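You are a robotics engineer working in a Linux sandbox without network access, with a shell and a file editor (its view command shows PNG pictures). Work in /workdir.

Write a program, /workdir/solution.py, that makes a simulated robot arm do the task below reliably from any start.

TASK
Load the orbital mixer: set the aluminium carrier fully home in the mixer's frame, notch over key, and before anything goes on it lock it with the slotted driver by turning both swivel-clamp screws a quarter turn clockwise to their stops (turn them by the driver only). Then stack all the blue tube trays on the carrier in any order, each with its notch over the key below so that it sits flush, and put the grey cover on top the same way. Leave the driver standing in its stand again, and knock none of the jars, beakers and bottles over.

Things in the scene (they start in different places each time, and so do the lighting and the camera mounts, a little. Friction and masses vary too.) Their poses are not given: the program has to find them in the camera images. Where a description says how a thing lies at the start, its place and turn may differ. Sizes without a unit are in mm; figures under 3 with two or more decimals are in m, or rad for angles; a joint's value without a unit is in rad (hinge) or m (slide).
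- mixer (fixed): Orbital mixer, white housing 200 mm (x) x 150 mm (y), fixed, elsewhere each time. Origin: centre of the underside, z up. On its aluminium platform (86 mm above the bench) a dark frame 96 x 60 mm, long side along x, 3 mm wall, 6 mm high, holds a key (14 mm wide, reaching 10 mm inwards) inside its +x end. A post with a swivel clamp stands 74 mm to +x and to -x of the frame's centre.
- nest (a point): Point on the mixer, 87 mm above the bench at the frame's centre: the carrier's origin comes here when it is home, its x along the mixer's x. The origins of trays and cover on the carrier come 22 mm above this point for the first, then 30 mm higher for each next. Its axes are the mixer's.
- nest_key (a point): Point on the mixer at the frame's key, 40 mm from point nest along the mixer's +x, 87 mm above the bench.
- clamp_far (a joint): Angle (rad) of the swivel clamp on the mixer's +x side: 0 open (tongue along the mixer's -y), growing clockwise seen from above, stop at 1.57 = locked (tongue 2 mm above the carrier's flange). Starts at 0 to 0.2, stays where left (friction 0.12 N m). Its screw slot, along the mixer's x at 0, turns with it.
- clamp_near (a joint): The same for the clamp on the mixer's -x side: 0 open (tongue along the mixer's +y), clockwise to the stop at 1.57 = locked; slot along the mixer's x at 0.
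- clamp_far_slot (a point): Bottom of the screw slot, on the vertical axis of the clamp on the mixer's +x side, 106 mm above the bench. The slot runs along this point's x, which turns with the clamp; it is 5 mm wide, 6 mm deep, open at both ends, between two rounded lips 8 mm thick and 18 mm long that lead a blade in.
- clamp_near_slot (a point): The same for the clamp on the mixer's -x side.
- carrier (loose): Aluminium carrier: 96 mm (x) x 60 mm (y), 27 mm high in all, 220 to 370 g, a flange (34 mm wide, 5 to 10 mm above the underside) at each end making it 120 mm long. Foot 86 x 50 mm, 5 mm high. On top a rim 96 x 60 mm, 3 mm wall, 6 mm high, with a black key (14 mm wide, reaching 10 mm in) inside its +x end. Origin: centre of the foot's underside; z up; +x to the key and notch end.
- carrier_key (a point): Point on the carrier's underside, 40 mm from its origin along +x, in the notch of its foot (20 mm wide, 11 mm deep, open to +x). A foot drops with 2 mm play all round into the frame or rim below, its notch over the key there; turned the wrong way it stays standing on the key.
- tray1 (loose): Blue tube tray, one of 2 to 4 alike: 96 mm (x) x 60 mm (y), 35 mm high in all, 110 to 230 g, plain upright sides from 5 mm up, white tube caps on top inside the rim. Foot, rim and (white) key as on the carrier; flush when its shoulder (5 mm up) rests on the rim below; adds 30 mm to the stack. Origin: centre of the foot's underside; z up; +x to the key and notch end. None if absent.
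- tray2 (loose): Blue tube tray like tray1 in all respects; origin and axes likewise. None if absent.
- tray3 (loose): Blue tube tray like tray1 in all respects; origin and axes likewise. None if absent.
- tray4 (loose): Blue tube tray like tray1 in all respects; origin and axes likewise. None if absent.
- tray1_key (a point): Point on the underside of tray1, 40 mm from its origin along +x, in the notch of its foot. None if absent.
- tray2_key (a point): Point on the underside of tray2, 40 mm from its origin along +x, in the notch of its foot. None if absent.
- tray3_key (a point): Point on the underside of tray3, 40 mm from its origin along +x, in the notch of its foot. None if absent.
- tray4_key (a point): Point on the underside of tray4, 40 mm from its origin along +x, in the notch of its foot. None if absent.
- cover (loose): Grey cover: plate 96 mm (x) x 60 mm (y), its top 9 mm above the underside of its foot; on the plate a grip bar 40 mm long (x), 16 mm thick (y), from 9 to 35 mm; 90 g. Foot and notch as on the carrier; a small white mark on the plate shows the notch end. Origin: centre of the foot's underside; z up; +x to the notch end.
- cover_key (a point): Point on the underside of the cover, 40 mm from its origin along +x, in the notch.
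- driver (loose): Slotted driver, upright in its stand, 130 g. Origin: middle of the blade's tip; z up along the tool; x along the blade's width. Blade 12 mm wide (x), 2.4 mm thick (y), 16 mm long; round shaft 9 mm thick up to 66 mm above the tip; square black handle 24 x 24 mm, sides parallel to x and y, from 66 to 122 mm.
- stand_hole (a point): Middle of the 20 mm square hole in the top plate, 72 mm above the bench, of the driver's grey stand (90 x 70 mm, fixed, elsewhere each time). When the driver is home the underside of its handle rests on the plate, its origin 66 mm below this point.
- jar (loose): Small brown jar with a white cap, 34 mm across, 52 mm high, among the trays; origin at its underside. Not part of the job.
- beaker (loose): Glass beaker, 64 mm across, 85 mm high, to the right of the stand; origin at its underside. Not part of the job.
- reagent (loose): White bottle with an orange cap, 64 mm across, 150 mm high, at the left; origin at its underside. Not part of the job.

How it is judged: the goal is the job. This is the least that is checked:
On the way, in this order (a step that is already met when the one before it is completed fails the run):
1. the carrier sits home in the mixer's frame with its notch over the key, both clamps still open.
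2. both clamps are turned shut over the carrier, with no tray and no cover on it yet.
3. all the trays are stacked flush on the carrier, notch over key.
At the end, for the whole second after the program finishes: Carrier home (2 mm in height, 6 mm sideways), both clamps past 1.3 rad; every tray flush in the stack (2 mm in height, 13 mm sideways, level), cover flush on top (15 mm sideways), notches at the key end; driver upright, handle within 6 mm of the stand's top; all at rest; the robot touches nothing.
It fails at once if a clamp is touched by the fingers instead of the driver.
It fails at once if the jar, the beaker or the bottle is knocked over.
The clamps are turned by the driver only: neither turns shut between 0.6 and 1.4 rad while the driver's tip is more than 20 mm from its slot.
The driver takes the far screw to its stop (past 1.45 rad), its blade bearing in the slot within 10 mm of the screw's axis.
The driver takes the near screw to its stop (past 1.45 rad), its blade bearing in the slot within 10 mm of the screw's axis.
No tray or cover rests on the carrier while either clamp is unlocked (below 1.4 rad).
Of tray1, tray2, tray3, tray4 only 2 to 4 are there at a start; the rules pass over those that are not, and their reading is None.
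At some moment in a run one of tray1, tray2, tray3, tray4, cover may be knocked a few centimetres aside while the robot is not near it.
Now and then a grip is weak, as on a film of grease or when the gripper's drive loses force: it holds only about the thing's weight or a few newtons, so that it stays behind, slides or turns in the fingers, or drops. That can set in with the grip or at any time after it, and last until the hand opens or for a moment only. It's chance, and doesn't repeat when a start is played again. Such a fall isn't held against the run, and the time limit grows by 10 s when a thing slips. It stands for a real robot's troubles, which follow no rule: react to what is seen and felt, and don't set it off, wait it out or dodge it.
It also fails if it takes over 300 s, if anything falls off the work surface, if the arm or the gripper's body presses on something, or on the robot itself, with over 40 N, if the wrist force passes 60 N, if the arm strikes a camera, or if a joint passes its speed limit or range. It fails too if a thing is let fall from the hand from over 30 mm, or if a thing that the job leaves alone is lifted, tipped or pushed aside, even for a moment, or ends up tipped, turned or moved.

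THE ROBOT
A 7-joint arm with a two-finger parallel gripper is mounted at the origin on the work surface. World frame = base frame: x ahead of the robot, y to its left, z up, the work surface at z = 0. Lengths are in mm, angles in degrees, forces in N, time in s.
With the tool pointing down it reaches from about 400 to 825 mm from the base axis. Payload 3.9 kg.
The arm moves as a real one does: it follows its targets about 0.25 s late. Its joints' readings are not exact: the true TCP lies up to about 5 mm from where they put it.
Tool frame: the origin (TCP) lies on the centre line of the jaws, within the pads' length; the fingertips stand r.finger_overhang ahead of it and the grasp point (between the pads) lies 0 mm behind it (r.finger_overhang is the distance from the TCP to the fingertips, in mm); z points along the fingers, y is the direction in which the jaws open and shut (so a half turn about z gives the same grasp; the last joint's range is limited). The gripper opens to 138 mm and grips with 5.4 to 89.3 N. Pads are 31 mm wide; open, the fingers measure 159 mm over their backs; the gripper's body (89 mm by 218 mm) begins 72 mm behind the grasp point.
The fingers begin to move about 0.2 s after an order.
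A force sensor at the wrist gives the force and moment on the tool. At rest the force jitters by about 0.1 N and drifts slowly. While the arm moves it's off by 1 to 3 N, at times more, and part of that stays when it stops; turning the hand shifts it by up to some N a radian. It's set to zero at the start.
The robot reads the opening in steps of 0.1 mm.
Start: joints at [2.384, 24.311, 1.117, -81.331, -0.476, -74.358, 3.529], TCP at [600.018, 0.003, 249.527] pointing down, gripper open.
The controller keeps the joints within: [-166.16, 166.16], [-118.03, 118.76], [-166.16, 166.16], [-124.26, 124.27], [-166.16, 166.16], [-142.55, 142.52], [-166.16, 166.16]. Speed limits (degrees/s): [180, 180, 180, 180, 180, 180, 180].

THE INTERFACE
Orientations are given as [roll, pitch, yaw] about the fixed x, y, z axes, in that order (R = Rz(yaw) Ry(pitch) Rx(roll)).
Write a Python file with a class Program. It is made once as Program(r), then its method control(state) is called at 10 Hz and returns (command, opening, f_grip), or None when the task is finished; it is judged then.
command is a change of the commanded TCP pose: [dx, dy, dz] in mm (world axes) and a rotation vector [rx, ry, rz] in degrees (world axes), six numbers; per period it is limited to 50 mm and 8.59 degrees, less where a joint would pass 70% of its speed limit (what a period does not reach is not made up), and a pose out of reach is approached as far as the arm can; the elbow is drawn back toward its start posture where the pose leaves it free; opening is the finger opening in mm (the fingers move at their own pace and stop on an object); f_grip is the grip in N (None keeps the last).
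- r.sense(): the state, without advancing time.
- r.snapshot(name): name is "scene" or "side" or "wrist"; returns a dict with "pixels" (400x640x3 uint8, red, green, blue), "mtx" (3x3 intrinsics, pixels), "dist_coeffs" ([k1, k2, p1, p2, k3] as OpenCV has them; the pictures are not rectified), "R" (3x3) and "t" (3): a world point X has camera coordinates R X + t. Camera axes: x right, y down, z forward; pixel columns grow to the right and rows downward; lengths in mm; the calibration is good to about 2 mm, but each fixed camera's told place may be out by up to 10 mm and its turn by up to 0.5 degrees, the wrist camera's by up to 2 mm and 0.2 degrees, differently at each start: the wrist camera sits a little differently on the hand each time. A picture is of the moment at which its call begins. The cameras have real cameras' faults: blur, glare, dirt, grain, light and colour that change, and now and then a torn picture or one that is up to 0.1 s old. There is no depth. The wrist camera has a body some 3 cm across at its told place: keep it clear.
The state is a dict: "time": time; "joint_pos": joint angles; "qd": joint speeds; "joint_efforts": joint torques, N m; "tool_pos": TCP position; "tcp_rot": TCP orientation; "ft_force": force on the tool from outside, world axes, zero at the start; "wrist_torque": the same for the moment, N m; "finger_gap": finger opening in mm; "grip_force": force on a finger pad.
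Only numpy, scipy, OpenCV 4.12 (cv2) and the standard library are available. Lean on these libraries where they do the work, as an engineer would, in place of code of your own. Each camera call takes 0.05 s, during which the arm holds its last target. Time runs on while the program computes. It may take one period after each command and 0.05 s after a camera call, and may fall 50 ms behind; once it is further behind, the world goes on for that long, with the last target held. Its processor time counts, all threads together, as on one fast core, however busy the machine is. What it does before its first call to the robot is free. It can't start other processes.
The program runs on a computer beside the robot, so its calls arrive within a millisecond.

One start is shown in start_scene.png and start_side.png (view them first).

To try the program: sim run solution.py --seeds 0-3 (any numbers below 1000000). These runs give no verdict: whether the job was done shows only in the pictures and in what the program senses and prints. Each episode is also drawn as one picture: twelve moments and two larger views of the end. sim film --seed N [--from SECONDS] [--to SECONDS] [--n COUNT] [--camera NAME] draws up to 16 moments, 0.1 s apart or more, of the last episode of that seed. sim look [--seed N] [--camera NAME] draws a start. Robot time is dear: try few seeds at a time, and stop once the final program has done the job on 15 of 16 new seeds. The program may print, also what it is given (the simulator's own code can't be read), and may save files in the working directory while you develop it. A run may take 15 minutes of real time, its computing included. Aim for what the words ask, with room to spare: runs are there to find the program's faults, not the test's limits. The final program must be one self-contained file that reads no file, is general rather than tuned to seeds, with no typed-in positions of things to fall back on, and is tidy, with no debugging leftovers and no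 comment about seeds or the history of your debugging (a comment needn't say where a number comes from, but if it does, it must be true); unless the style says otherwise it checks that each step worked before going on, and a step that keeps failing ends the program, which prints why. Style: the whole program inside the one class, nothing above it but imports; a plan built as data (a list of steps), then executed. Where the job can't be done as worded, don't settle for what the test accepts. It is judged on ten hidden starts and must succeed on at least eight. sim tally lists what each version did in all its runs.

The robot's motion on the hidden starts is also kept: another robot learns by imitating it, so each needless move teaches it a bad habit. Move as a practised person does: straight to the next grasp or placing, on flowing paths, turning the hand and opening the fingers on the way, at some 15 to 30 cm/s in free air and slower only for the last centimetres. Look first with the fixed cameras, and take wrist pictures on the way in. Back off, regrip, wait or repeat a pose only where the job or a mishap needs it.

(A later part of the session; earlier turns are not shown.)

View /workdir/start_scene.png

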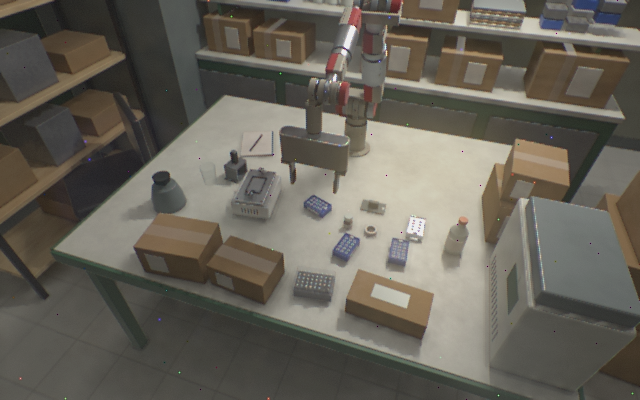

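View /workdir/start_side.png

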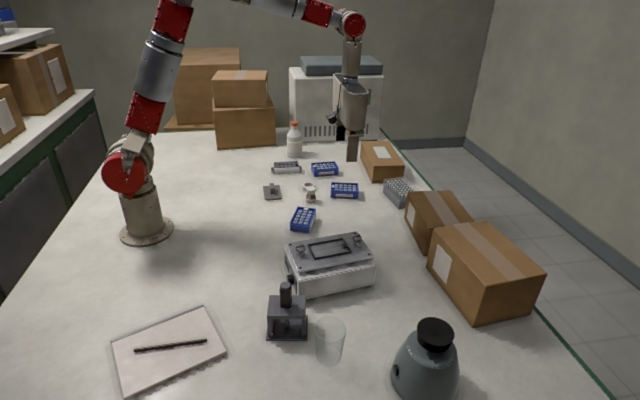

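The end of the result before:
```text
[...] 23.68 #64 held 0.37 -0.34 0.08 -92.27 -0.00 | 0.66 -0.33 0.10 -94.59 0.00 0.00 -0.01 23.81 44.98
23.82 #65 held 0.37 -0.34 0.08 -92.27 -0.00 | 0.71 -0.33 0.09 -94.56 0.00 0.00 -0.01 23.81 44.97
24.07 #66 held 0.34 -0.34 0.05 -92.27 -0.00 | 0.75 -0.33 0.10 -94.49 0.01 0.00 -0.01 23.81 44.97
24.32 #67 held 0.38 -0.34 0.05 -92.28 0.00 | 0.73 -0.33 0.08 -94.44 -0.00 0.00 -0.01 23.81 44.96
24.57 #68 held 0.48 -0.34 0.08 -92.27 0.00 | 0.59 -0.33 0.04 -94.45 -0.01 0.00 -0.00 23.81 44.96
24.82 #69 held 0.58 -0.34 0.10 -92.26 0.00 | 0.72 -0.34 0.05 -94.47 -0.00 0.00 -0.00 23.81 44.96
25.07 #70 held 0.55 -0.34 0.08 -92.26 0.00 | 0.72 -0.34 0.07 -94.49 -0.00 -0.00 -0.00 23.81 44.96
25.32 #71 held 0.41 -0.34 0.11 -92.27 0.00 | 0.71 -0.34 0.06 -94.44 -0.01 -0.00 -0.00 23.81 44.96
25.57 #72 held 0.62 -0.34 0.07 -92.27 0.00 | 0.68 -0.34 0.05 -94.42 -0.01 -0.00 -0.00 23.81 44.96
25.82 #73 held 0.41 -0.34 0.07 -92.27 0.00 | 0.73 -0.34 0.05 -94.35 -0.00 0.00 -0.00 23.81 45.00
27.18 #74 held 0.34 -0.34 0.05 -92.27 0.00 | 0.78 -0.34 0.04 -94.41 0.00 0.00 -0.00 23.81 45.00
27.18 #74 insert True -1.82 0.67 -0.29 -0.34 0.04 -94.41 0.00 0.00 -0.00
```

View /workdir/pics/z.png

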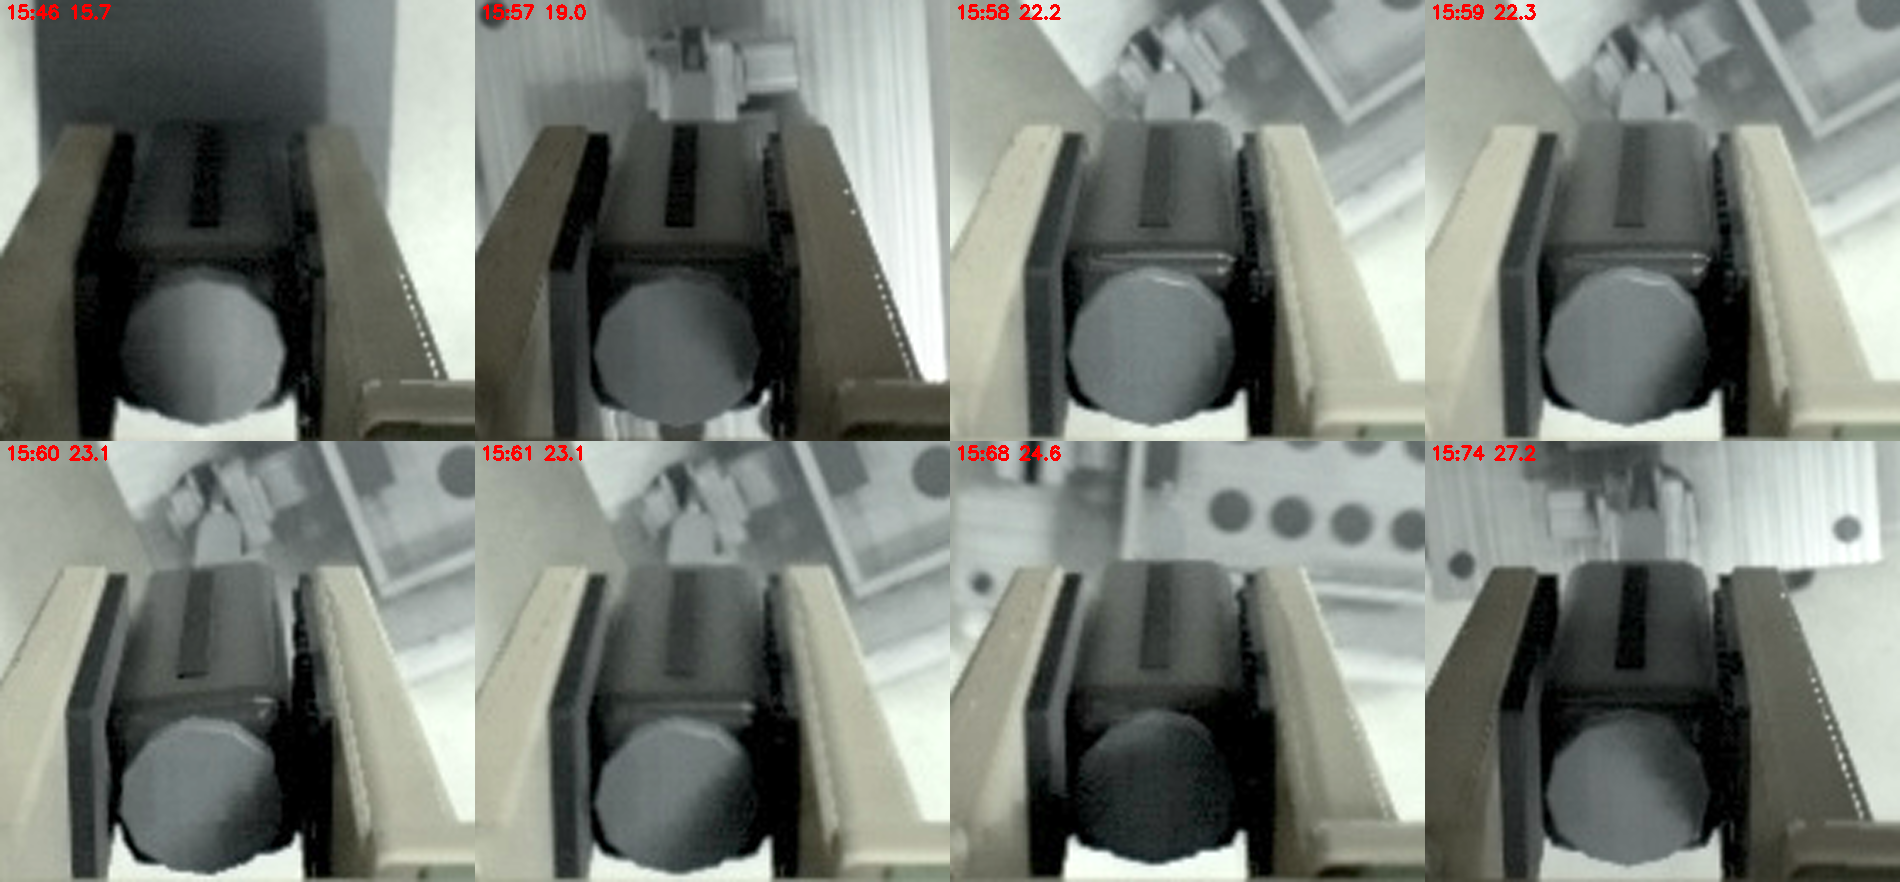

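```bash
cd /workdir && python3 - <<'E'
import sys; sys.path.insert(0,'dev')
from ed import *
sub('slid > (5 if self.held.kind == "cover" else 3)','slid > (5 if self.held.kind in ("cover", "driver") else 3)')
sub('''    def slipping(self):
''','''    def slipping(self):
        """Whether the grip has lost its force, or the part has slid in it by more than the camera's doubt."""
''')
E
python3 dev/build.py; awk 'length>120{print FILENAME": "FNR": "length}' solution.py; sed -n 1,520p solution.py
```

```bash
cd /workdir && sed -n 520,960p solution.py
```

```text
from types import SimpleNamespace

import cv2
import numpy as np
from numpy.lib.stride_tricks import sliding_window_view
from scipy.ndimage import maximum_filter
from scipy.spatial.transform import Rotation


class Program:
    """Loads the orbital mixer: carrier, both clamps, every tray, cover.

    The fixed cameras find things roughly; the wrist camera fits edge models to them on the way in and
    watches what is held. Steps are generators that yield once per control period, and motion is a sum
    of overlapping strokes. A pose is a 4x4 matrix or its coordinates (x, y, z, yaw, pitch, roll), in mm
    and degrees. The "hand" frame is the tool frame turned over, so that its z points up like a part's.
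    """

    class Setback(Exception):
        """A step did not work; it may be tried again."""

    class Stuck(Setback):
        """A part does not go into its place."""

    class Thing:
        """What is known of one thing in the scene."""

        def __init__(self, kind, pose):
            self.kind, self.pose = kind, pose
            self.sightings = []  # (coordinates, their errors) from the wrist camera
            self.seen = self.tried = -np.inf  # when that camera last found it, and last looked for it
            self.astray = False  # dropped or badly seated: its height and tilt are unknown
            self.blocked = 0  # how often the way to it was not clear

    # Visible outlines in each thing's frame: (shape, x, y, size x, size y, top z, bottom z, shade, weight).
    # Shade is +1 if brighter inside, -1 if darker, 0 if either. A "hole" is a box with walls facing inwards,
    # a "plinth" one whose foot juts out by 5 mm.
    PLATFORM = [("box", 0, 0, 192.8, 109.2, 86, 82, 0, 1)] + [
        ("disc", 88 * i, 46.8 * j, 6.4, 6.4, 86.6, 86.6, -1, 0.3) for i in (-1, 1) for j in (-1, 1)]
    OUTLINES = {
        "tray": [("box", 0, 0, 96, 60, 35, 5, -1, 1), ("box", 40.2, 0, 9.7, 14.2, 34.7, 34.7, 1, 0.7)] + [
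            ("disc", 15.52 * i - 3, 16.53 * j, size, size, 32, 32, shade, 0.05)
            for i in range(-2, 3) for j in (-1, 0, 1) for size, shade in ((11.2, 1), (6.4, -1))],
        "carrier": [("box", 0, 0, 95.6, 60, 27, 27, 0, 0.8), ("box", 40.1, 0, 9.2, 13.7, 26.6, 26.6, -1, 0.5)] + [
            ("disc", 15.93 * i - 26.6, 12 * j, 11.2, 11.2, 22.3, 22.3, -1, 0.2) for i in range(4) for j in (-1, 1)],
        "cover": [("box", 0, 0, 95.4, 59.5, 9, 5, -1, 1), ("box", 40, 0, 9.9, 14.3, 9.3, 9.3, 1, 0.7),
                  ("box", 0, 0, 37.5, 15, 35, 35, 0, 0.3)],
        "mixer": PLATFORM + [("box", 0, 0, 96, 60, 92, 86, -1, 1), ("hole", 0, 0, 90, 54, 92, 86, 1, 1),
                             ("box", 40, 0, 10, 14, 92, 86, -1, 0.5)],
        "platform": PLATFORM,
        "stand": [("plinth", 0, 0, 80, 60, 72, 0, -1, 1), ("box", 0, 0, 80, 60, 72, 72, 0, 0.6),
                  ("box", 0, 0, 24, 24, 126, 74, -1, 0.3)],
        "driver": [("box", 0, 0, 22.6, 22.6, 122, 72, -1, 0.6), ("box", 0, 0, 23, 23, 121, 121, 0, 0.4),
                   ("disc", 0, 0, 20.7, 20.7, 126, 126, 0, 1)],
        "jar": [("disc", 0, 0, 32, 32, 52, 52, 0, 1), ("disc", 0, 0, 33, 33, 52, 2, 0, 0.5)],
        "roll": [("disc", 0, 0, 47, 47, 19, 19, 1, 1), ("disc", 0, 0, 32, 32, 19, 19, -1, 1)],
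        "bottle": [("disc", 0, 0, 28.5, 28.5, 150, 136, 1, 1)],
    }
    # Bulk to keep clear of: (centre x, size x, size y, height); a size y of 0 makes it round.
    SOLIDS = {
        "tray": [(0, 96, 60, 35)], "carrier": [(0, 96, 60, 27), (0, 120, 34, 10)],
        "cover": [(0, 96, 60, 9), (0, 40, 16, 35)], "stand": [(0, 90, 70, 72)], "driver": [(0, 24, 24, 125)],
        "mixer": [(0, 200, 150, 86), (0, 96, 60, 92), (74, 26, 56, 112), (-74, 26, 56, 112)],
        "jar": [(0, 34, 0, 52)], "roll": [(0, 48, 0, 20)], "bottle": [(0, 70, 0, 150)],
    }
    # Grasps, the usual one first: (hand's yaw on the part, width between the jaws, TCP height on the part).
    GRASPS = {"tray": [(0, 60, 22), (90, 96, 27)], "carrier": [(0, 60, 21), (90, 96, 26)],
              "cover": [(0, 16, 26), (90, 40, 26)], "driver": [(0, 24, 92)]}
    RISE = {"mixer": 87, "carrier": 22, "tray": 30}  # from a thing's origin to that of the part seated on it
    CLAMPS = {"far": 74, "near": -74}
    SLOT_HEIGHT, DRIVER_HOME = 106, 6
    SCREW_START = 5.7  # the middle of the range in which a screw starts
    BLADE_PLAY = 26  # the blade turns this far from the middle of a slot before it bears
    FINGER_BIAS = (-0.5, -0.22, 2.85)  # where the fingertips' outline fits when the camera is as told
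    START = (600.018, 0.003, 249.527, 0, 0, 0)
    SPEED, ACCELERATION, TURN_SPEED, TURN_ACCELERATION = 260, 520, 66, 150
    GRIP, JAW_ROOM, TRIES, GRID = 45, 16, 5, 3.0

    def __init__(self, r):
        cv2.setNumThreads(1)
        self.r = r
        self.models = {kind: self.edge_points(outlines) for kind, outlines in self.OUTLINES.items()}
        self.bulk = {kind: self.solid_points(solids) for kind, solids in self.SOLIDS.items()}
        self.bench = np.arange(282, 770, self.GRID), np.arange(-560, 600, self.GRID)

        # Motion: where the strokes lead, and what has been commanded so far.
        self.state, self.goal, self.sent, self.strokes = None, np.array(self.START), self.pose(*self.START), []
        self.opening, self.clock, self.last_command, self.last_picture = 138.0, 0.0, 0.0, -1.0

        # Camera corrections: wrist mount (mm), fixed pictures' centres (pixels), fixed cameras' errors (mm).
        self.mount, self.centring, self.errors = np.zeros(3), {}, []

        # The scene: `stack` is the mixer and what is seated on it, `area` the x and y range of the loose parts.
        self.things, self.stack, self.clutter, self.area, self.driver_home = [], [], {}, None, None
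        self.screws = {name: SimpleNamespace(x=x, angle=self.SCREW_START, torques=[])
                       for name, x in self.CLAMPS.items()}

        # The held part: its pose in the hand now and when gripped, and when it last stood on something.
        self.held, self.grip, self.first_grip, self.width, self.rested = None, None, None, 0.0, 0.0
        self.job = self.run()

    def control(self, state):
        self.state = state
        if next(self.job, "finished") == "finished":
            return None
        self.clock += self.period()
        self.last_command = self.r.sense()["time"]
        self.strokes = [s for s in self.strokes if s.start + s.duration > self.clock]
        wanted = self.pose(*self.target())
        shift = wanted[:3, 3] - self.sent[:3, 3]
        turn = Rotation.from_matrix(wanted[:3, :3] @ self.sent[:3, :3].T).as_rotvec(degrees=True)
        shift *= 48 / max(np.linalg.norm(shift), 48)
        turn *= 8.5 / max(np.linalg.norm(turn), 8.5)
        self.sent[:3, 3] += shift
        self.sent[:3, :3] = Rotation.from_rotvec(turn, degrees=True).as_matrix() @ self.sent[:3, :3]
        return np.r_[shift, turn], self.opening, self.GRIP

    # ---------------------------------------------------------------- the plan

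    def run(self):
        try:
            self.survey()
            plan = [(self.load, "carrier"), (self.lock, "far"), (self.lock, "near"), (self.stow, "driver")]
            plan += [(self.load, "tray")] * len(self.loose("tray"))
            plan += [(self.recount, "tray"), (self.load, "cover"), (self.leave, "mixer")]
            for step, subject in plan:
                yield from self.attempt(step, subject)
        except RuntimeError as reason:
            print(f"Stopped: {reason}")
            return
        print(f"Mixer loaded with {len(self.stack) - 3} trays.")

    def attempt(self, step, subject):
        for _ in range(self.TRIES):
            try:
                return (yield from step(subject))
            except self.Setback as reason:
                print(f"{self.state['time']:.1f} s, {step.__name__} {subject}: {reason}")
                self.halt()
                yield
        raise RuntimeError(f"'{step.__name__} {subject}' failed {self.TRIES} times")

    def load(self, kind):
        """Fetch one part and seat it on the stack."""
        if self.held is None:
            part = min(self.loose(kind), key=lambda p: (p.blocked, not p.astray, self.choose_grasp(p).cost))
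            if not (yield from self.pick(part)):
                yield from self.set_aside()
                if not (yield from self.pick(part)):
                    yield from self.set_aside()
                    raise self.Setback("no grasp serves to seat it")
        part, below = self.held, self.stack[-1]

        def seat():
            x, y, z, yaw = self.coords(below.pose)[:4]
            return self.pose(x, y, z + self.RISE[below.kind], yaw)

        # The carrier's flanges pass close by the clamps well before its foot enters the frame.
        yield from self.insert(seat, below, depth=20 if kind == "carrier" else 5, play=1.1)
        yield from self.release()
        offset = self.coords(np.linalg.inv(seat()) @ part.pose)
        if self.proud(part, seat()) > 3.6 or np.abs(offset).max() > 5:
            part.astray = True
            raise self.Setback("it does not sit flush")
        self.stack.append(part)

    def lock(self, clamp):
        """Turn one clamp's screw to its stop with the driver."""
        mixer, screw = self.stack[0], self.screws[clamp]
        if self.held is None:
            yield from self.pick(self.only("driver"))
            self.driver_home = self.held.pose[:3, 3]
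        # Of the slot's two directions, take the one that leaves the last joint room for the turn.
        along = 0 if -35 < self.holding(mixer.pose)[3] - self.bearing(mixer.pose[:2, 3]) < 145 else 180

        def slot():
            return mixer.pose @ self.pose(screw.x, 0, self.SLOT_HEIGHT, along - screw.angle)

        try:
            yield from self.insert(slot, mixer, depth=6, play=2)
        except self.Stuck:
            if not any(s.torques for s in self.screws.values()):  # the square handle may hide a crosswise blade
                self.first_grip = self.grip = self.grip @ self.pose(yaw=90)
            raise
        for _ in range(self.TRIES):
            if (yield from self.turn_screw(screw)):
                return
            yield from self.regrip()
            yield from self.descend(lambda: self.holding(slot()), None, 0, play=4)
        raise self.Setback("the grip stays weak")

    def stow(self, kind):
        """Stand the driver where it was taken from."""
        driver = self.only(kind)
        if self.held is None:
            yield from self.pick(driver)
        home = self.pose(*self.driver_home, self.coords(driver.pose)[3])
        yield from self.insert(lambda: home, None, depth=66, play=2.5)
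        yield from self.release()
        if np.abs(driver.pose[:3, 3] - home[:3, 3]).max() > 7:
            raise self.Setback("the driver is not home")

    def recount(self, kind):
        """Make sure with the fixed cameras that no tray is left on the bench."""
        for _ in range(len(self.find_trays(self.fixed_views(1)))):
            yield from self.attempt(self.load, kind)

    def leave(self, _):
        self.stroke(self.up(60))
        yield from self.wait(1.2)

    # ---------------------------------------------------------------- handling

    def choose_grasp(self, part):
        """The clear grasp that needs least turning; `direct` says whether it also serves to seat the part.

        Where the gripper's body would not fit, the hand stands off-centre with its jaws wider, and
        closing them slides the part to the middle."""
        x, y, _, yaw = self.coords(part.pose)[:4]
        mixer, obstacles, options = self.coords(self.stack[0].pose), self.obstacles(part), []
        obstacles = obstacles[np.hypot(obstacles[:, 0] - x, obstacles[:, 1] - y) < 190]
        for offset, width, height in self.GRASPS[part.kind]:
            for shift in (0,) if offset or part.kind == "driver" else (0, -11, 11, -22, 22, -32, 32):
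                centre = self.apply(part.pose, np.array([0, shift, height]))
                opening = width + self.JAW_ROOM + 2 * abs(shift)
                swept = [(0, 0, 52, 30, -height)] if shift else []
                room = self.room(np.r_[centre, yaw + offset], self.hand_shapes(opening) + swept, obstacles)
                spare = 0 if part.kind == "driver" else np.clip(room - 14, 0, 7)
                for turn in (0,) if part.kind == "driver" else (offset, offset + 180):
                    final = self.reachable_yaw(mixer[3] + turn, mixer)
                    direct = abs(final - self.bearing(mixer)) < 160 and not (offset and part.kind == "carrier")
                    for hand_yaw in self.reachable_yaw(yaw + turn, centre) + np.array([-360, 0, 360]):
                        twist = abs(hand_yaw - self.bearing(centre))
                        cost = (abs(hand_yaw - self.goal[3]) + abs(final - hand_yaw) + 3 * max(twist - 160, 0)
                                + 400 * bool(offset) + 8 * abs(shift) + 600 * (not direct)
                                + 300 * max((6 if shift else 8) - room, 0) + 0.2 * np.hypot(x, y))
                        if twist < 186:
                            options.append(SimpleNamespace(
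                                hand=np.r_[centre, hand_yaw, 0, 0], turn=turn, width=width, height=height,
                                shift=shift, opening=min(opening + 2 * round(spare), 138), play=4 + spare / 2,
                                room=room, direct=direct, cost=cost))
        return min(options, key=lambda option: option.cost)

    def pick(self, part):
        """Fly to a part, refining its pose on the way, and grip it. Returns whether it can be seated so."""
        grasp, part.sightings, arrived = self.choose_grasp(part), [], None
        self.route(self.hover(part, grasp))
        while True:
            if not self.rising():
                self.opening = grasp.opening
            if self.watch(part):
                grasp = self.choose_grasp(part)
                self.nudge(self.hover(part, grasp), 3)
            if self.remaining() < 0.4:
                if len(part.sightings) > 1 and self.state["time"] - part.seen < 0.6:
                    break
                arrived = arrived or self.clock
                if self.clock - arrived > 1.5:
                    if part.kind != "driver":
                        self.relocate(part)
                    raise self.Setback("it is not where it was expected")
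            yield
        if grasp.room < 1:
            part.blocked += 1
            raise self.Setback("there is no room to grip it")
        self.opening = grasp.opening

        def aim():
            turn = self.wrap(self.coords(part.pose)[3] + grasp.turn - grasp.hand[3], 90)
            return np.r_[self.apply(part.pose, np.array([0, grasp.shift, grasp.height])), grasp.hand[3] + turn, 0, 0]

        depth = self.bulk[part.kind][:, 2].max() - grasp.height + self.r.finger_overhang
        if (yield from self.descend(aim, part, depth + 6, grasp.play, feel=False)):
            part.blocked += 1
            self.stroke(self.up(50))
            yield from self.wait(0.8)
            raise self.Setback("the hand met something on the way down")
        yield from self.move_jaws(0)
        self.width = self.state["finger_gap"]
        if abs(self.width - grasp.width) > 4:
            yield from self.move_jaws(grasp.opening)
            raise self.Setback(f"the jaws closed to {self.width:.0f} mm")
        x, _, z, _, pitch, _ = self.coords(np.linalg.inv(self.hand()) @ part.pose @ self.pose(yaw=grasp.turn))
        self.held, self.grip = part, self.pose(x, 0, z, 0, pitch * part.astray) @ self.pose(yaw=-grasp.turn)
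        self.learn_grip()
        return grasp.direct

    def hover(self, part, grasp):
        """A pose above a grasp from which the part is seen well and the hand may turn freely."""
        turns = grasp.hand + np.outer(np.arange(0, 180, 30), [0, 0, 0, 1, 0, 0])
        height = max(self.floor(turns, self.obstacles(part), 25).max(), grasp.hand[2] + 80)
        bottle = self.only("bottle")
        if (part.astray and not part.sightings
                or not bottle.sightings and np.linalg.norm(bottle.pose[:2, 3] - part.pose[:2, 3]) < 185):
            height = max(height, 200)  # high enough to see all around it, and the bottle's cap
        return grasp.hand + self.up(height - grasp.hand[2])

    def holding(self, place, above=0.0):
        """The hand's coordinates that put the held part at a pose, or above it."""
        hand = self.coords(place @ np.linalg.inv(self.grip)) + self.up(above)
        hand[3] = self.reachable_yaw(hand[3], hand[:2])
        return hand

    def insert(self, place, landmark, depth, play):
        """Put the held part `depth` into its place; if it stops too high, try again, then beside that spot."""
        yield from self.carry(place, depth + 36, landmark)
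        for again, offset in enumerate([(0, 0)] * 3 + [(0, 1.8), (0, -1.8), (2, 0), (-2, 0)]):
            if again == 2 and self.held.kind in ("tray", "cover"):
                yield from self.inspect(landmark, self.holding(place(), 45))
                yield from self.carry(place, depth + 25, None)
            elif again:
                self.stroke(self.up(20))
                yield from self.wait(0.5)
            yield from self.descend(lambda: self.holding(place() @ self.pose(*offset)), landmark, depth, play)
            self.track_held(self.wrist_view())
            high = self.proud(self.held, place())
            if high < 2.9:
                return
        raise self.Stuck(f"it stands {high:.1f} mm too high")

    def inspect(self, top, hand):
        """Draw the held part back from a pose to measure the top of the stack; seat that anew if it is out."""
        self.route(hand - np.r_[80 * self.pose(*hand)[:3, 0], 0, 0, 0])
        yield from self.wait(self.remaining() + 0.5)
        seat = top.pose
        seen = yield from self.measure_at_rest(top, search=True)
        if top.kind == "tray" and (not seen or self.proud(top, seat) > 3):
            yield from self.set_aside()
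            self.stack.pop().astray = True
            yield from self.attempt(self.load, "tray")
            raise self.Setback("the tray below was out of its seat")

    def proud(self, part, place):
        """How far the highest point of a part's underside is above its place."""
        return self.apply(np.linalg.inv(place) @ part.pose, self.bulk[part.kind] * (0.9, 0.9, 0))[:, 2].max()

    def carry(self, place, above, landmark):
        """Bring the held part above its place; if the grip weakens, put it down where that is quickest."""
        start, resting = np.r_[self.state["tool_pos"], self.goal[3:]], self.clock - self.rested < 0.5
        self.route(self.holding(place(), above))
        while self.remaining() > 0.3:
            yield
            self.watch(landmark, eager=self.rising())
            position = self.state["tool_pos"]
            if self.slipping() and resting and np.linalg.norm(position[:2] - start[:2]) < 12:
                self.halt()
                self.goal[2] = position[2]
                yield from self.descend(lambda: start, None, 0, play=4, feel=False)
                yield from self.regrip()
                raise self.Setback("the grip was weak")
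            if (self.slipping() and landmark is self.stack[-1] and self.held.kind != "driver"
                    and np.linalg.norm(position[:2] - place()[:2, 3]) > 170):
                self.halt()
                yield from self.set_aside()
                raise self.Setback("the grip weakened on the way")
            if not self.rising():
                self.nudge(self.holding(place(), above), 0.4)

    def regrip(self):
        """Open a little and close again while the held part stands on something."""
        self.check_held()
        yield from self.move_jaws(self.width + 9)
        yield from self.move_jaws(0)
        self.track_held(self.wrist_view())
        self.learn_grip()

    def release(self):
        """Let go, and measure how the part has come to rest."""
        part, self.held = self.held, None
        part.pose = self.pose(*self.coords(self.hand() @ self.grip)[:4])
        yield from self.move_jaws(self.width + self.JAW_ROOM)
        if not (yield from self.measure_at_rest(part)):
            part.astray = part.kind != "driver"
            raise self.Setback("it is not seen where it was put")

    def measure_at_rest(self, part, search=False):
        """Measure a part close below the still hand, height and tilt included. Returns whether it was seen."""
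        for _ in range(4):
            view = self.wrist_view()
            if self.held is not None:
                self.track_held(view)
                self.hide(view, self.held)
            start = next(self.search(view, part, part.pose)) if search else part.pose
            pose, quality, _ = self.fit(view, part.kind, start, [3, 3, 2, 3, 0.01, 0.01])
            tilted, better, _ = self.fit(view, part.kind, pose, [3, 3, 3, 3, 3, 3])
            if better > quality + 0.12 and part.kind != "driver":
                pose, quality = tilted, better
            if quality > (0.3 if part.kind == "driver" else 0.5):
                part.pose, part.astray, part.seen = pose, False, view.time
                part.sightings = [(self.coords(pose), np.full(6, 0.15))]
                return True
            yield
        return False

    def free_spot(self):
        """The nearest place among the parts for the held one, if possible where its usual grasp is clear."""
        x, y, _, yaw = self.coords(self.held.pose)[:4]
        _, width, height = self.GRASPS[self.held.kind][0]
        usual = self.hand_shapes(width + self.JAW_ROOM)[:-1] + [(0, 0, 60, 30, -height)]
        present, obstacles = self.hand_shapes(self.width + self.JAW_ROOM), self.obstacles(self.held)
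        spots = [(i, j) for i in np.arange(*self.area[0], 20) for j in np.arange(*self.area[1], 20)
                 if np.hypot(i, j) > 425]
        fallback = None
        for spot in sorted(spots, key=lambda s: np.hypot(s[0] - x, s[1] - y)):
            place = self.pose(*spot, self.bench_height(), yaw)
            if self.room(self.holding(place), present, obstacles) > 10:
                if self.room(self.coords(place) + self.up(height), usual, obstacles) > 14:
                    return place
                fallback = place if fallback is None else fallback
        if fallback is None:
            raise self.Setback("there is no free spot to put it down")
        return fallback

    def set_aside(self):
        """Put the held part down on the bench."""
        place = self.free_spot()
        yield from self.carry(lambda: place, 30, None)
        yield from self.descend(lambda: self.holding(place), None, 0, play=5)
        if self.state["tool_pos"][2] > self.holding(place)[2] + 15:
            raise self.Setback("something is under it")
        yield from self.release()

    def turn_screw(self, screw):
        """Turn clockwise, giving way to side forces, until the torque climbs above the screw's friction.

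        Returns False, with the blade eased back to the middle of the slot, if the grip is too weak."""
        if self.slipping():
            return False
        square, stop = self.goal[3] + screw.angle, 90 + self.BLADE_PLAY  # hand's yaw at 0, blade's angle at the stop
        force, moment = self.state["ft_force"], self.state["wrist_torque"][2]
        rate = angle = firm = 0
        while firm < 2:
            side = (self.state["ft_force"] - force)[:2]
            self.goal[:2] += 0.02 * side * max(1 - 7 / max(np.linalg.norm(side), 1), 0)
            rate = min(rate + 2, 6.5, max(2.6, 0.4 * (stop - square + self.goal[3])))
            self.goal[3] -= rate
            yield
            angle = self.wrap(square - self.coords(self.hand())[3])
            torque = self.state["wrist_torque"][2] - moment
            if angle > stop - 14:
                firm = firm + 1 if torque > np.median(screw.torques or [0.2]) + 0.06 else 0
            elif torque > 0.06:
                screw.torques.append(torque)
            if torque > 0.06:
                screw.angle = np.clip(angle - self.BLADE_PLAY, screw.angle, 90)
            weak = self.slipping() or self.state["finger_gap"] > self.width + 1.5
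            if weak or torque > 0.7 or angle > stop + 25:
                self.stroke(np.r_[0, 0, 0, square - screw.angle - self.goal[3], 0, 0])
                yield from self.wait(self.remaining() + 0.4)
                if weak:
                    return False
                raise self.Setback("the screw is blocked" if torque > 0.7 else "no stop was felt")
        self.stroke(np.r_[0, 0, 0, square - angle + 12 - self.goal[3], 0, 0])
        yield from self.wait(0.4)
        self.rested = self.clock
        return True

    def move_jaws(self, opening):
        self.opening, start = opening, self.clock
        while self.clock - start < 2:
            gap = self.state["finger_gap"]
            yield
            still = abs(self.state["finger_gap"] - gap) < 0.25 and self.clock - start > 0.35
            if abs(self.state["finger_gap"] - opening) < 4 or still and (not opening or self.clock - start > 1):
                return

    # ---------------------------------------------------------------- motion

    def hand(self):
        return self.pose(*self.state["tool_pos"], *self.state["tcp_rot"][::-1]) @ self.pose(roll=180)

    def period(self):
        """The time since the last command, which a picture lengthens; a longer stall is not made up."""
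        return np.clip(self.r.sense()["time"] - self.last_command, 0.1, 0.16)

    def timing(self, delta, speed=None, ramp=0.0):
        """Duration and ramp time of a stroke with a trapezoid of speed."""
        duration, ramp = 0.3, max(ramp, 0.15)
        for size, top, gain in ((np.linalg.norm(delta[:3]), speed or self.SPEED, self.ACCELERATION),
                                (np.linalg.norm(delta[3:]), self.TURN_SPEED, self.TURN_ACCELERATION)):
            rising = min(top / gain, np.sqrt(size / gain))
            duration, ramp = max(duration, max(size / top, rising) + rising), max(ramp, rising)
        duration = max(duration, 2 * ramp)
        return duration, ramp

    @staticmethod
    def progress(time, duration, ramp):
        time = np.clip(time, 0, duration)
        early, late = np.minimum(time, ramp), np.maximum(time - duration + ramp, 0)
        return (time - early + (early ** 2 - late ** 2) / (2 * ramp)) / (duration - ramp)

    def stroke(self, delta, delay=0.0, speed=None, ramp=0.0):
        duration, ramp = self.timing(delta, speed, ramp)
        self.strokes.append(SimpleNamespace(start=self.clock + delay, duration=duration, ramp=ramp, delta=delta))
        self.goal = self.goal + delta

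    def target(self):
        return self.goal - sum(s.delta * (1 - self.progress(self.clock - s.start, s.duration, s.ramp))
                               for s in self.strokes)

    def remaining(self):
        """How long the larger strokes still run."""
        return max([s.start + s.duration - self.clock for s in self.strokes if np.abs(s.delta).max() > 4], default=0)

    def rising(self):
        """Whether the hand is still lifting clear before it sets off sideways."""
        return any(s.start > self.clock - 0.2 and np.abs(s.delta[[0, 1, 3]]).max() > 20 for s in self.strokes)

    def nudge(self, goal, deadband):
        """Blend a correction of the goal into the motion under way."""
        delta = goal - self.goal
        if np.abs(delta).max() > max(deadband, 0.05):
            waiting = max([s.start - self.clock for s in self.strokes if s.delta[:2].any()], default=0)
            self.stroke(delta, max(waiting, 0))

    def route(self, goal):
        """Plan one arc to a goal: rise, cross and descend overlap as far as the things below allow."""
        start = self.goal
        across = (goal - start) * [1, 1, 0, 1, 1, 1]
        duration, ramp = self.timing(across)
```

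```text
        duration, ramp = self.timing(across)
        times = np.linspace(0, duration, 40)
        floor = self.floor(start + np.outer(self.progress(times, duration, ramp), across),
                           self.obstacles(self.held), 12)
        if np.abs(across).max() < 3:
            floor[:] = 0
        top = max(floor.max(), start[2], goal[2])

        def leg(height, floor):
            """The gentlest climb from a height to the top that hardly holds up the crossing."""
            choices = []
            for speed in (60, 90, 130, 180, 240):
                span, rise = self.timing(self.up(top - height), speed)
                grid = np.linspace(0, span, 30)
                reached = np.interp(floor, height + (top - height + 1e-6) * self.progress(grid, span, rise), grid)
                wait = max((reached - times).max(), 0)
                choices.append((max(wait, span - 0.6 * duration), wait, speed, span))
            return next(c[1:] for c in choices if c[0] < min(choices)[0] + 0.1)

        wait, speed, span = leg(start[2], floor)
        self.stroke(self.up(top - start[2]), speed=speed)
        self.stroke(across, wait)
        after, speed, span = leg(goal[2], floor[::-1])
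        self.stroke(self.up(goal[2] - top), max(wait + duration + after - span, wait), speed)

    def halt(self):
        """Drop the planned motion and stay where the last command leads."""
        self.goal, self.strokes = self.target(), []

    def wait(self, seconds):
        end = self.clock + seconds
        while self.clock < end - 0.01:
            yield

    def descend(self, aim, focus, depth, play, feel=True):
        """Go down to `aim()`, entering the last `depth` only once the swaying arm is within `play` of its line.

        With `feel` it creeps past the entry and on to contact. Returns whether something was touched."""
        bottom, forces, speed, steady, waited, sway = aim(), [], 0, 0, 0, 0
        self.nudge(np.r_[bottom[:2], self.goal[2], bottom[3:]], 0)
        for _ in range(150):
            if self.target()[2] - bottom[2] > depth + 10:
                self.watch(focus)
                bottom = aim()
                self.nudge(np.r_[bottom[:2], self.goal[2], bottom[3:]], 0.2)
            position, height = self.state["tool_pos"], self.goal[2] - bottom[2]
            forces.append(self.state["ft_force"][2])
            if forces[-1] - np.median(forces) > (4.5 if feel else 9):
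                self.halt()
                self.goal[2] = position[2] + 1.2
                yield
                return True
            if position[2] - bottom[2] < (-5 if feel else 3):
                self.goal[2] = max(self.goal[2], min(position[2], bottom[2]))
                return False
            drift, sway = position[:2] - self.goal[:2] - sway, position[:2] - self.goal[:2]
            off, twist = np.linalg.norm(sway), abs(self.wrap(self.coords(self.hand())[3] - self.goal[3]))
            settling = not feel or np.linalg.norm(sway + 3 * drift) < 2 * play
            steady = steady + 1 if off < play and twist < 1.5 * play else 0
            outside, blocked = height > depth + 2, (steady < 2 or not settling) and waited < 25
            if feel:
                slowest, ahead, lowest = 20, height - 8 - depth * (height > depth - 5), -9
            else:
                slowest, ahead, lowest = 25, height - depth * (outside and blocked), 0
            if outside and blocked:
                lowest, waited = depth + 2.5, waited + (height < depth + 3)
                if waited == 24 and off > 5:  # the controller cut some commands short: start afresh from here
                    self.sent, waited = self.hand(), 10
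            speed = min(speed + 45, 190, max(slowest, np.sqrt(max(ahead, 0) * 500)))
            self.goal[2] -= np.clip(height - lowest, 0, speed * self.period())
            yield
        raise self.Setback("the arm does not reach its goal")

    # ---------------------------------------------------------------- clearance

    @staticmethod
    def solid_points(solids):
        """Points (x, y, height) that cover the tops of solids."""
        points = []
        for x, sx, sy, height in solids:
            u, v = (g.ravel() for g in np.meshgrid(*(np.linspace(-1, 1, int(s / 11) + 2) for s in (sx, sy or sx))))
            if not sy:
                u, v = np.array([u, v]) * np.maximum(np.abs(u), np.abs(v)) / np.maximum(np.hypot(u, v), 1e-6)
            points.append(np.c_[x + u * sx / 2, v * (sy or sx) / 2, np.full(len(u), height)])
        return np.vstack(points)

    def obstacles(self, apart_from):
        return np.vstack([self.apply(t.pose, self.bulk[t.kind]) for t in self.things if t is not apart_from])

    def hand_shapes(self, gap):
        """Body, camera, fingers and load as rectangles in the hand frame: (x, y, half sizes, underside z)."""
        shapes = [(0, 0, 44.5, 109, 72), (73, -5, 18, 18, 150)]
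        shapes += [(0, side * (gap / 2 + 5.5), 15.5, 5.5, -self.r.finger_overhang) for side in (-1, 1)]
        if self.held is not None:
            points = self.apply(self.grip, self.bulk[self.held.kind] * (1, 1, 0))
            low, high = points.min(0), points.max(0)
            shapes.append((*(low + high)[:2] / 2, *(high - low)[:2] / 2, low[2]))
        return shapes

    @staticmethod
    def distances(hands, shape, points):
        """Level distances from a rectangle of the hand, in each of several poses, to points."""
        local = (points[:, 0] + 1j * points[:, 1] - hands[:, :1] - 1j * hands[:, 1:2])
        local = local * np.exp(-1j * np.radians(hands[:, 3:4])) - complex(*shape[:2])
        return np.hypot(np.maximum(np.abs(local.real) - shape[2], 0), np.maximum(np.abs(local.imag) - shape[3], 0))

    def floor(self, hands, points, margin):
        """The lowest safe TCP height for each of several hand poses; the jar may stand anywhere."""
        gap = self.width if self.held is not None else max(self.opening, 74)
        heights = points[:, 2].clip(52)
        return 16 + np.max([np.where(self.distances(hands, shape, points) < margin, heights, 52).max(1) - shape[4]
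                            for shape in self.hand_shapes(gap)], axis=0)

    def room(self, hand, shapes, points):
        """The level clearance of the hand in one pose."""
        return min(self.distances(hand[None], shape, points[points[:, 2] > hand[2] + shape[4] - 3]).min(initial=99)
                   for shape in shapes)

    # ---------------------------------------------------------------- keeping track of things

    def add(self, kind, pose):
        self.things.append(self.Thing(kind, pose))
        return self.things[-1]

    def loose(self, kind):
        return [t for t in self.things if t.kind == kind and t not in self.stack]

    def only(self, kind):
        return next(t for t in self.things if t.kind == kind)

    def bench_height(self):
        """The bench's height as the arm's readings have it."""
        return self.stack[0].pose[2, 3] - 0.7

    def survey(self):
        """Calibrate the wrist camera on the fingertips and find everything with the fixed cameras."""
        gap = self.state["finger_gap"]
        self.models["fingers"] = self.edge_points(
            [("box", 0, side * (gap / 2 + 5.5), 31, 11, 90, -self.r.finger_overhang, -1, 1) for side in (-1, 1)])
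        offsets = []
        for _ in range(3):
            view = self.wrist_view(masked=False)
            pose = self.fit(view, "fingers", view.hand, [2, 2, 2, 0.01, 0.01, 0.01], (7, 4, 2))[0]
            offsets.append((np.linalg.inv(view.hand) @ pose)[:3, 3] - self.FINGER_BIAS)
        self.mount = np.clip(np.median(offsets, axis=0), -2.5, 2.5)

        views = self.fixed_views(3)
        self.register(views)
        self.stack.append(self.add("mixer", self.best_spot(self.bench_scores(views, "mixer"))[0]))
        if not self.find_trays(views):
            raise RuntimeError("no trays are seen")
        self.add("stand", self.best_spot(self.bench_scores(views, "stand"))[0])
        cap = cv2.blur(cv2.morphologyEx(self.orangeness(views[0], 144), cv2.MORPH_TOPHAT, np.ones((19, 19))), (7, 7))
        self.add("bottle", self.best_spot((cap, 0 * cap))[0])
        x, y, _, yaw = self.coords(self.only("stand").pose)[:4]
        self.add("driver", self.pose(x, y, self.DRIVER_HOME, self.wrap(yaw, 180)))
        scores = {kind: self.bench_scores(views, kind) for kind in ("carrier", "cover")}
        pairs = []
        for first, second in (("carrier", "cover"), ("cover", "carrier")):
            pose, score = self.best_spot(scores[first])
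            other, more = self.best_spot(scores[second], [pose])
            pairs.append((score + more, {first: pose, second: other}))
        for kind, pose in max(pairs, key=lambda pair: pair[0])[1].items():
            self.add(kind, pose)
        brown = [self.orangeness(view, 22) for view in views]
        brown = np.prod([(cv2.blur(b, (9, 9)) - 1.5 * cv2.blur(b, (35, 35))).clip(0) for b in brown], axis=0)
        self.clutter = {"roll": self.bench_scores(views, "roll")[0].clip(0) ** 2,
                        "jar": 2.5 * maximum_filter(np.sqrt(brown), 11)}
        self.place_clutter(views[0])
        places = [t.pose[:2, 3] for t in self.things if t.kind in ("carrier", "tray", "cover")]
        self.area = np.c_[np.min(places, axis=0) - 30, np.max(places, axis=0) + 30]

    def register(self, views):
        """Shift the side camera's picture so that it puts the trays' edges where the scene camera does."""
        blue = self.blueness(views)[0]
        scene, side = (np.maximum(self.scores(view, "tray", *self.bench, 0, self.yaws("tray", 10)[:18]), 0) ** 3
                       for view in views)
        match = sum(cv2.matchTemplate(np.pad(a, 14), b * blue, cv2.TM_CCORR) for a, b in zip(side, scene))
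        shift = (np.array(np.unravel_index(match.argmax(), match.shape)) - 14) * self.GRID
        centre = [np.average(self.bench[k], weights=(blue ** 4).sum(1 - k) + 1e-9) for k in (0, 1)]
        pixels = self.project(views[1], np.c_[[centre, centre + shift], [28, 28]])
        self.centring["side"] = pixels[1] - pixels[0]
        views[1].mtx[:2, 2] += self.centring["side"]

    @staticmethod
    def yaws(kind, step):
        """The turns to try; the mixer's far clamp is on the side away from the robot."""
        span = {"mixer": 180, "stand": 180, "driver": 90, "jar": step, "roll": step, "bottle": step}.get(kind, 360)
        return np.arange(-span / 2, span / 2, step)

    def bench_scores(self, views, kind):
        """Best score and yaw for each spot of the bench, allowing for the cameras' disagreement."""
        yaws = self.yaws(kind, 10)
        scores = [self.scores(view, kind, *self.bench, 0, yaws) for view in views]
        total = np.mean([s + maximum_filter(s, (1, 5, 5)) for s in scores], axis=0) / 2
        return total.max(0), yaws[total.argmax(0)]

    def best_spot(self, scores, avoid=(), apart=70, ignore=None):
        """The best-scoring pose within reach that is not taken by a known thing, and its score."""
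        x, y = np.meshgrid(*self.bench, indexing="ij")
        free = (np.hypot(x, y) > 380) & (np.hypot(x, y) < 830)
        taken = [(t.pose, apart + 60 * (t.kind == "mixer")) for t in self.things if t is not ignore]
        for pose, distance in taken + [(pose, apart) for pose in avoid]:
            free &= np.hypot(x - pose[0, 3], y - pose[1, 3]) > distance
        best = np.unravel_index(np.where(free, scores[0], -9).argmax(), x.shape)
        return self.pose(x[best], y[best], 0, scores[1][best]), scores[0][best]

    def blueness(self, views):
        """How blue the bench is around each spot, in each view."""
        blue = []
        for view in views:
            pixels = self.plan_pixels(view, *self.bench, 28)
            plan = -self.sample(self.tint(view), pixels) * self.sample(view.clear, pixels)
            blue.append(cv2.blur(cv2.morphologyEx(plan, cv2.MORPH_CLOSE, np.ones((7, 7))), (15, 15)).clip(0))
        return np.array(blue)

    def orangeness(self, view, height):
        return self.sample(self.tint(view), self.plan_pixels(view, *self.bench, height)).clip(0)

    def find_trays(self, views):
        """Add the trays that lie on the bench and are not known yet."""
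        blue, found = self.blueness(views), []
        if self.best_spot((blue.max(0), blue[0]))[1] > 0.1:
            score, yaw = self.bench_scores(views, "tray")
            while sum(t.kind == "tray" for t in self.things) < 4:
                pose, best = self.best_spot((score + blue.mean(0), yaw), apart=75)
                if best < 0.46:
                    break
                found.append(self.add("tray", pose))
        return found

    def relocate(self, part):
        """Look for a missing part all over the bench."""
        views = self.fixed_views(3)
        score, yaw = self.bench_scores(views, part.kind)
        if part.kind == "tray":
            score = score + self.blueness(views).mean(0)
        part.pose = self.best_spot((score, yaw), [part.pose], 45, part)[0]

    def watch(self, focus, eager=False):
        """Take a wrist picture if one is due and learn from it. Returns whether the focus was seen."""
        if self.held is not None:
            self.check_held()
        if self.state["time"] - self.last_picture < (0.1 if eager else 0.22):
            return False
        view = self.wrist_view()
        if self.held is not None:
            self.track_held(view)
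            self.hide(view, self.held)
        if focus is not None and focus.kind == "driver" and not focus.sightings:
            self.sight(view, self.only("stand"))
        seen = focus is not None and (self.sight_top if focus in self.stack[1:] else self.sight)(view, focus)
        if len(self.stack) > 1 and focus is not self.stack[0]:
            self.sight(view, self.stack[0])
        others = [t for t in self.things if t.kind in ("tray", "cover", "mixer", "stand", "bottle")
                  and t not in (focus, self.held, *self.stack[1:]) and t.seen < view.time
                  and (len(t.sightings) < 2 or self.stale(t)) and self.visible(view, t.kind, t.pose) > 0.7]
        if others:
            self.sight(view, min(others, key=lambda t: t.tried))
        if len(self.stack) == 1:
            self.place_clutter(view)
        return seen

    def stale(self, thing):
        """Whether a loose part has been out of sight long enough to have been knocked aside."""
        return thing.kind in ("tray", "cover") and self.state["time"] - thing.seen > 4

    def place_clutter(self, view):
        """Pool the pictures taken in passing to place the tape roll, then the jar, which is harder to tell."""
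        self.things = [t for t in self.things if t.kind not in self.clutter]
        for kind, pooled in self.clutter.items():
            pooled += self.scores(view, kind, *self.bench, 2, [0])[0].clip(0) ** 2
            self.add(kind, self.best_spot((pooled, 0 * pooled), apart=45, ignore=self.held)[0])

    def sight(self, view, thing):
        """Measure a resting thing in a wrist picture and merge that with its earlier sightings."""
        kind = "platform" if thing.kind == "mixer" and self.stack[1:] else thing.kind
        stand, needed = self.only("stand"), 0.35 if kind in ("stand", "bottle") else 0.5
        share = 0.65 if thing.kind != "mixer" else 0.2 if kind == "mixer" and view.speed < 170 else 0.4
        if self.visible(view, kind, thing.pose) < share or kind == "driver" and not stand.sightings:
            return False
        thing.tried, guess = view.time, thing.pose.copy()
        if kind == "driver" and not thing.sightings:
            guess[:3, 3] = stand.pose[:3, 3] + (0, 0, self.DRIVER_HOME)
        elif guess[2, 3] < 15 and thing.kind not in ("mixer", "driver") and not thing.astray:
            guess[2, 3] = self.bench_height()

        def measure(start):
            free = thing.kind == "mixer" or thing.astray and start[2, 3] > 15
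            result = self.fit(view, kind, start, [4, 4, 4 if free else 0.05, 4, 0.01, 0.01])
            tilted = self.fit(view, kind, result[0], [4, 4, 5, 4, 8, 8]) if thing.astray else result
            return tilted if tilted[1] > result[1] + 0.15 else result

        pose, quality, spread = measure(guess)
        settled = kind == "platform" or kind == "mixer" and len(thing.sightings) > 2
        if not settled and (quality < needed + 0.2 or thing.seen < 0 or kind == "driver"):
            results = [(pose, quality, spread)] + [measure(start) for start in self.search(view, thing, guess)]
            pose, quality, spread = max(results, key=lambda result: result[1])
        if quality < needed:
            return False
        coords = self.coords(pose)
        if kind in ("stand", "driver"):
            along = self.wrap(coords[3] if kind == "stand" else self.coords(stand.pose)[3], 180)
            coords[3] = along + self.wrap(coords[3] - along, 90)
        distance = np.linalg.norm(view.eye - self.apply(pose, self.models[kind][:, :3]).mean(0))
        error = np.hypot(2 * spread, 0.2 * (distance / 200) ** 2 + 0.008 * view.speed) / quality ** 2
        if thing.seen < 0 and kind != "driver":
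            self.align(coords[:2] - thing.pose[:2, 3], thing)
        earlier = [] if self.stale(thing) else thing.sightings
        thing.sightings = (earlier + [(coords, error)])[-40 if thing.kind == "mixer" else -5:]
        thing.pose, thing.seen = self.merge(thing.sightings), view.time
        return True

    def sight_top(self, view, top):
        """Follow the top of the stack, which a knock can shift through the play of every seat below it.

        Its first sighting, taken at rest, stands unless the later ones taken in flight clearly differ."""
        if self.visible(view, top.kind, top.pose) < 0.45:
            return False
        pose, quality, _ = max((self.fit(view, top.kind, start, [4, 4, 0.05, 4, 0.01, 0.01])
                                for start in (top.pose, *self.search(view, top, top.pose))), key=lambda fit: fit[1])
        if quality > 0.5:
            top.sightings.append((self.coords(pose), None))
            rest = top.sightings[0][0]
            shifts = np.array([coords - rest for coords, _ in top.sightings[1:][-3:]])
            shift = np.median(self.wrap(shifts), axis=0) * (1, 1, 0, 1, 0, 0)
            top.pose = self.pose(*rest + shift * (np.hypot(*shift[:2]) > 1.9))
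        return quality > 0.5

    def align(self, error, thing):
        """Correct what only the fixed cameras have seen by the error they showed on other things."""
        if np.linalg.norm(error) < 30:
            before = np.median(self.errors or [(0, 0)], axis=0)
            self.errors.append(before + error)
            for other in self.things:
                if other.seen < 0 and other is not thing and other.kind not in self.clutter:
                    other.pose[:2, 3] += np.median(self.errors, axis=0) - before

    def merge(self, sightings):
        """The weighted mean of the heaviest group of sightings that agree."""
        values, errors = (np.array(column) for column in zip(*sightings))
        offsets, weights = values - values[:, None], errors ** -2
        offsets[..., 3] = self.wrap(offsets[..., 3])
        agree = np.all(np.abs(offsets) < 2 + errors, axis=2)
        best = (agree @ weights[:, :2].min(1)).argmax()
        return self.pose(*values[best] + np.average(offsets[best], axis=0, weights=weights * agree[best, :, None]))

    def search(self, view, thing, guess):
        """The best upright pose of a thing near a guess, for each level it may lie on."""
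        kind = thing.kind
        seated = thing in self.stack[1:]
        steps = np.arange(-14, 15.0) if kind == "driver" or seated else np.arange(-78, 79, 3.0)
        xs, ys = guess[0, 3] + steps, guess[1, 3] + steps
        yaws = [self.coords(guess)[3]] if seated else self.yaws(kind, 7.5)
        levels = [guess[2, 3]]
        if thing.astray:
            levels = [self.bench_height(), self.bench_height() + 30]
            if np.linalg.norm(guess[:2, 3] - self.stack[0].pose[:2, 3]) < 190:
                levels[1:] = {self.bench_height() + 90, self.stack[-1].pose[2, 3] + self.RISE[self.stack[-1].kind] + 3}
        for z in levels:
            scores = self.scores(view, kind, xs, ys, z, yaws)
            for other in self.things:
                if other is not thing and other.kind == kind and abs(other.pose[2, 3] - z) < 25:
                    scores[:, np.hypot(xs[:, None] - other.pose[0, 3], ys - other.pose[1, 3]) < 45] = -1
            k, i, j = np.unravel_index(scores.argmax(), scores.shape)
            yield self.pose(xs[i], ys[j], z, yaws[k])

    def check_held(self):
        """If the jaws have shut, the part has fallen on whatever was below it."""
        if self.state["finger_gap"] < self.width - 5:
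            part, self.held = self.held, None
            x, y, _, yaw = self.coords(part.pose)[:4]
            below = self.obstacles(part)
            part.pose = self.pose(x, y, below[np.hypot(below[:, 0] - x, below[:, 1] - y) < 40, 2].max(initial=0), yaw)
            part.astray = True
            if part.kind == "driver":
                part.pose, part.astray = self.only("stand").pose @ self.pose(z=self.DRIVER_HOME), False
            raise self.Setback("it slipped out of the fingers")

    def slipping(self):
        """Whether the grip has lost its force, or the part has slid in it by more than the camera's doubt."""
        self.check_held()
        slid = np.linalg.norm((self.grip - self.first_grip)[:3, 3])
        return self.state["grip_force"] < 0.5 * self.GRIP or slid > (5 if self.held.kind in ("cover", "driver") else 3)

    def fit_held(self, view, grip, along, down, pitch):
        """Fit the held part with the given slack along the pads, down them and about the jaws' axis."""
        axes = np.abs(self.grip[:3, :3].T).round()
        slack = np.r_[axes @ (along, 0.1, down), (axes @ (0.01, pitch, 0.1))[::-1]]
        pose, quality, _ = self.fit(view, self.held.kind, view.hand @ grip, slack + 0.01)
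        return np.linalg.inv(view.hand) @ pose, quality

    def learn_grip(self):
        """Measure where a part lies along the pads just after they have closed on it."""
        view = self.wrist_view()
        kind, askew = self.held.kind, self.held.astray and self.held.pose[2, 3] > 15
        grip, quality = self.fit_held(view, self.grip, 1 if kind == "driver" else 3,
                                      3 * (askew or kind in ("tray", "carrier")), 3 * askew)
        self.first_grip = self.grip = grip if quality > 0.5 else self.grip
        self.held.pose, self.rested = view.hand @ self.grip, self.clock

    def track_held(self, view):
        """Follow the held part, which a weak grip lets slide down the pads or turn between them."""
        self.check_held()
        driver = self.held.kind == "driver"
        grip, quality = self.fit_held(view, self.first_grip, 0 if driver else 0.3, 0.05 if driver else 2, 0)
        moved, better = self.fit_held(view, self.grip, 0 if driver else 3, 3, 0 if driver else 3)
        if max(quality, better) < (0.35 if driver else 0.6):
            guesses = [self.pose(z=-drop, pitch=pitch) @ self.grip for drop in (-5, 0, 5, 10, 16, 23)
                       for pitch in ((0,) if driver else (-16, -8, 0, 8, 16))]
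            moved, better = max((self.fit_held(view, guess, 0 if driver else 3, 3, 0 if driver else 3)
                                 for guess in guesses), key=lambda result: result[1])
        if better > max(quality + 0.15, 0.5):
            self.grip = moved
        elif quality > 0.45:
            self.grip = grip
        self.held.pose = view.hand @ self.grip

    # ---------------------------------------------------------------- pictures

    def view(self, shot, pixels):
        camera = np.eye(4)
        camera[:3, :3], camera[:3, 3] = shot["R"], shot["t"]
        rgb = pixels.astype(np.float32)
        grey = cv2.GaussianBlur(rgb[..., 0] + rgb[..., 1], (0, 0), 0.7)
        return SimpleNamespace(rgb=rgb, grey=grey, camera=camera, eye=np.linalg.inv(camera)[:3, 3],
                               mtx=np.array(shot["mtx"]), lens=np.array(shot["dist_coeffs"]),
                               clear=np.pad(np.ones(np.subtract(grey.shape, 8), np.uint8), 4))

    def fixed_views(self, count):
        views = []
        for name in ("scene", "side"):
            shots = [self.r.snapshot(name) for _ in range(count)]
            views.append(self.view(shots[0], np.median([shot["pixels"] for shot in shots], axis=0)))
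            views[-1].mtx[:2, 2] += self.centring.get(name, 0)
            for part in self.stack[1:]:
                self.hide(views[-1], part)
        return views

    def wrist_view(self, masked=True):
        """A wrist picture with its camera pose corrected and the gripper masked out."""
```

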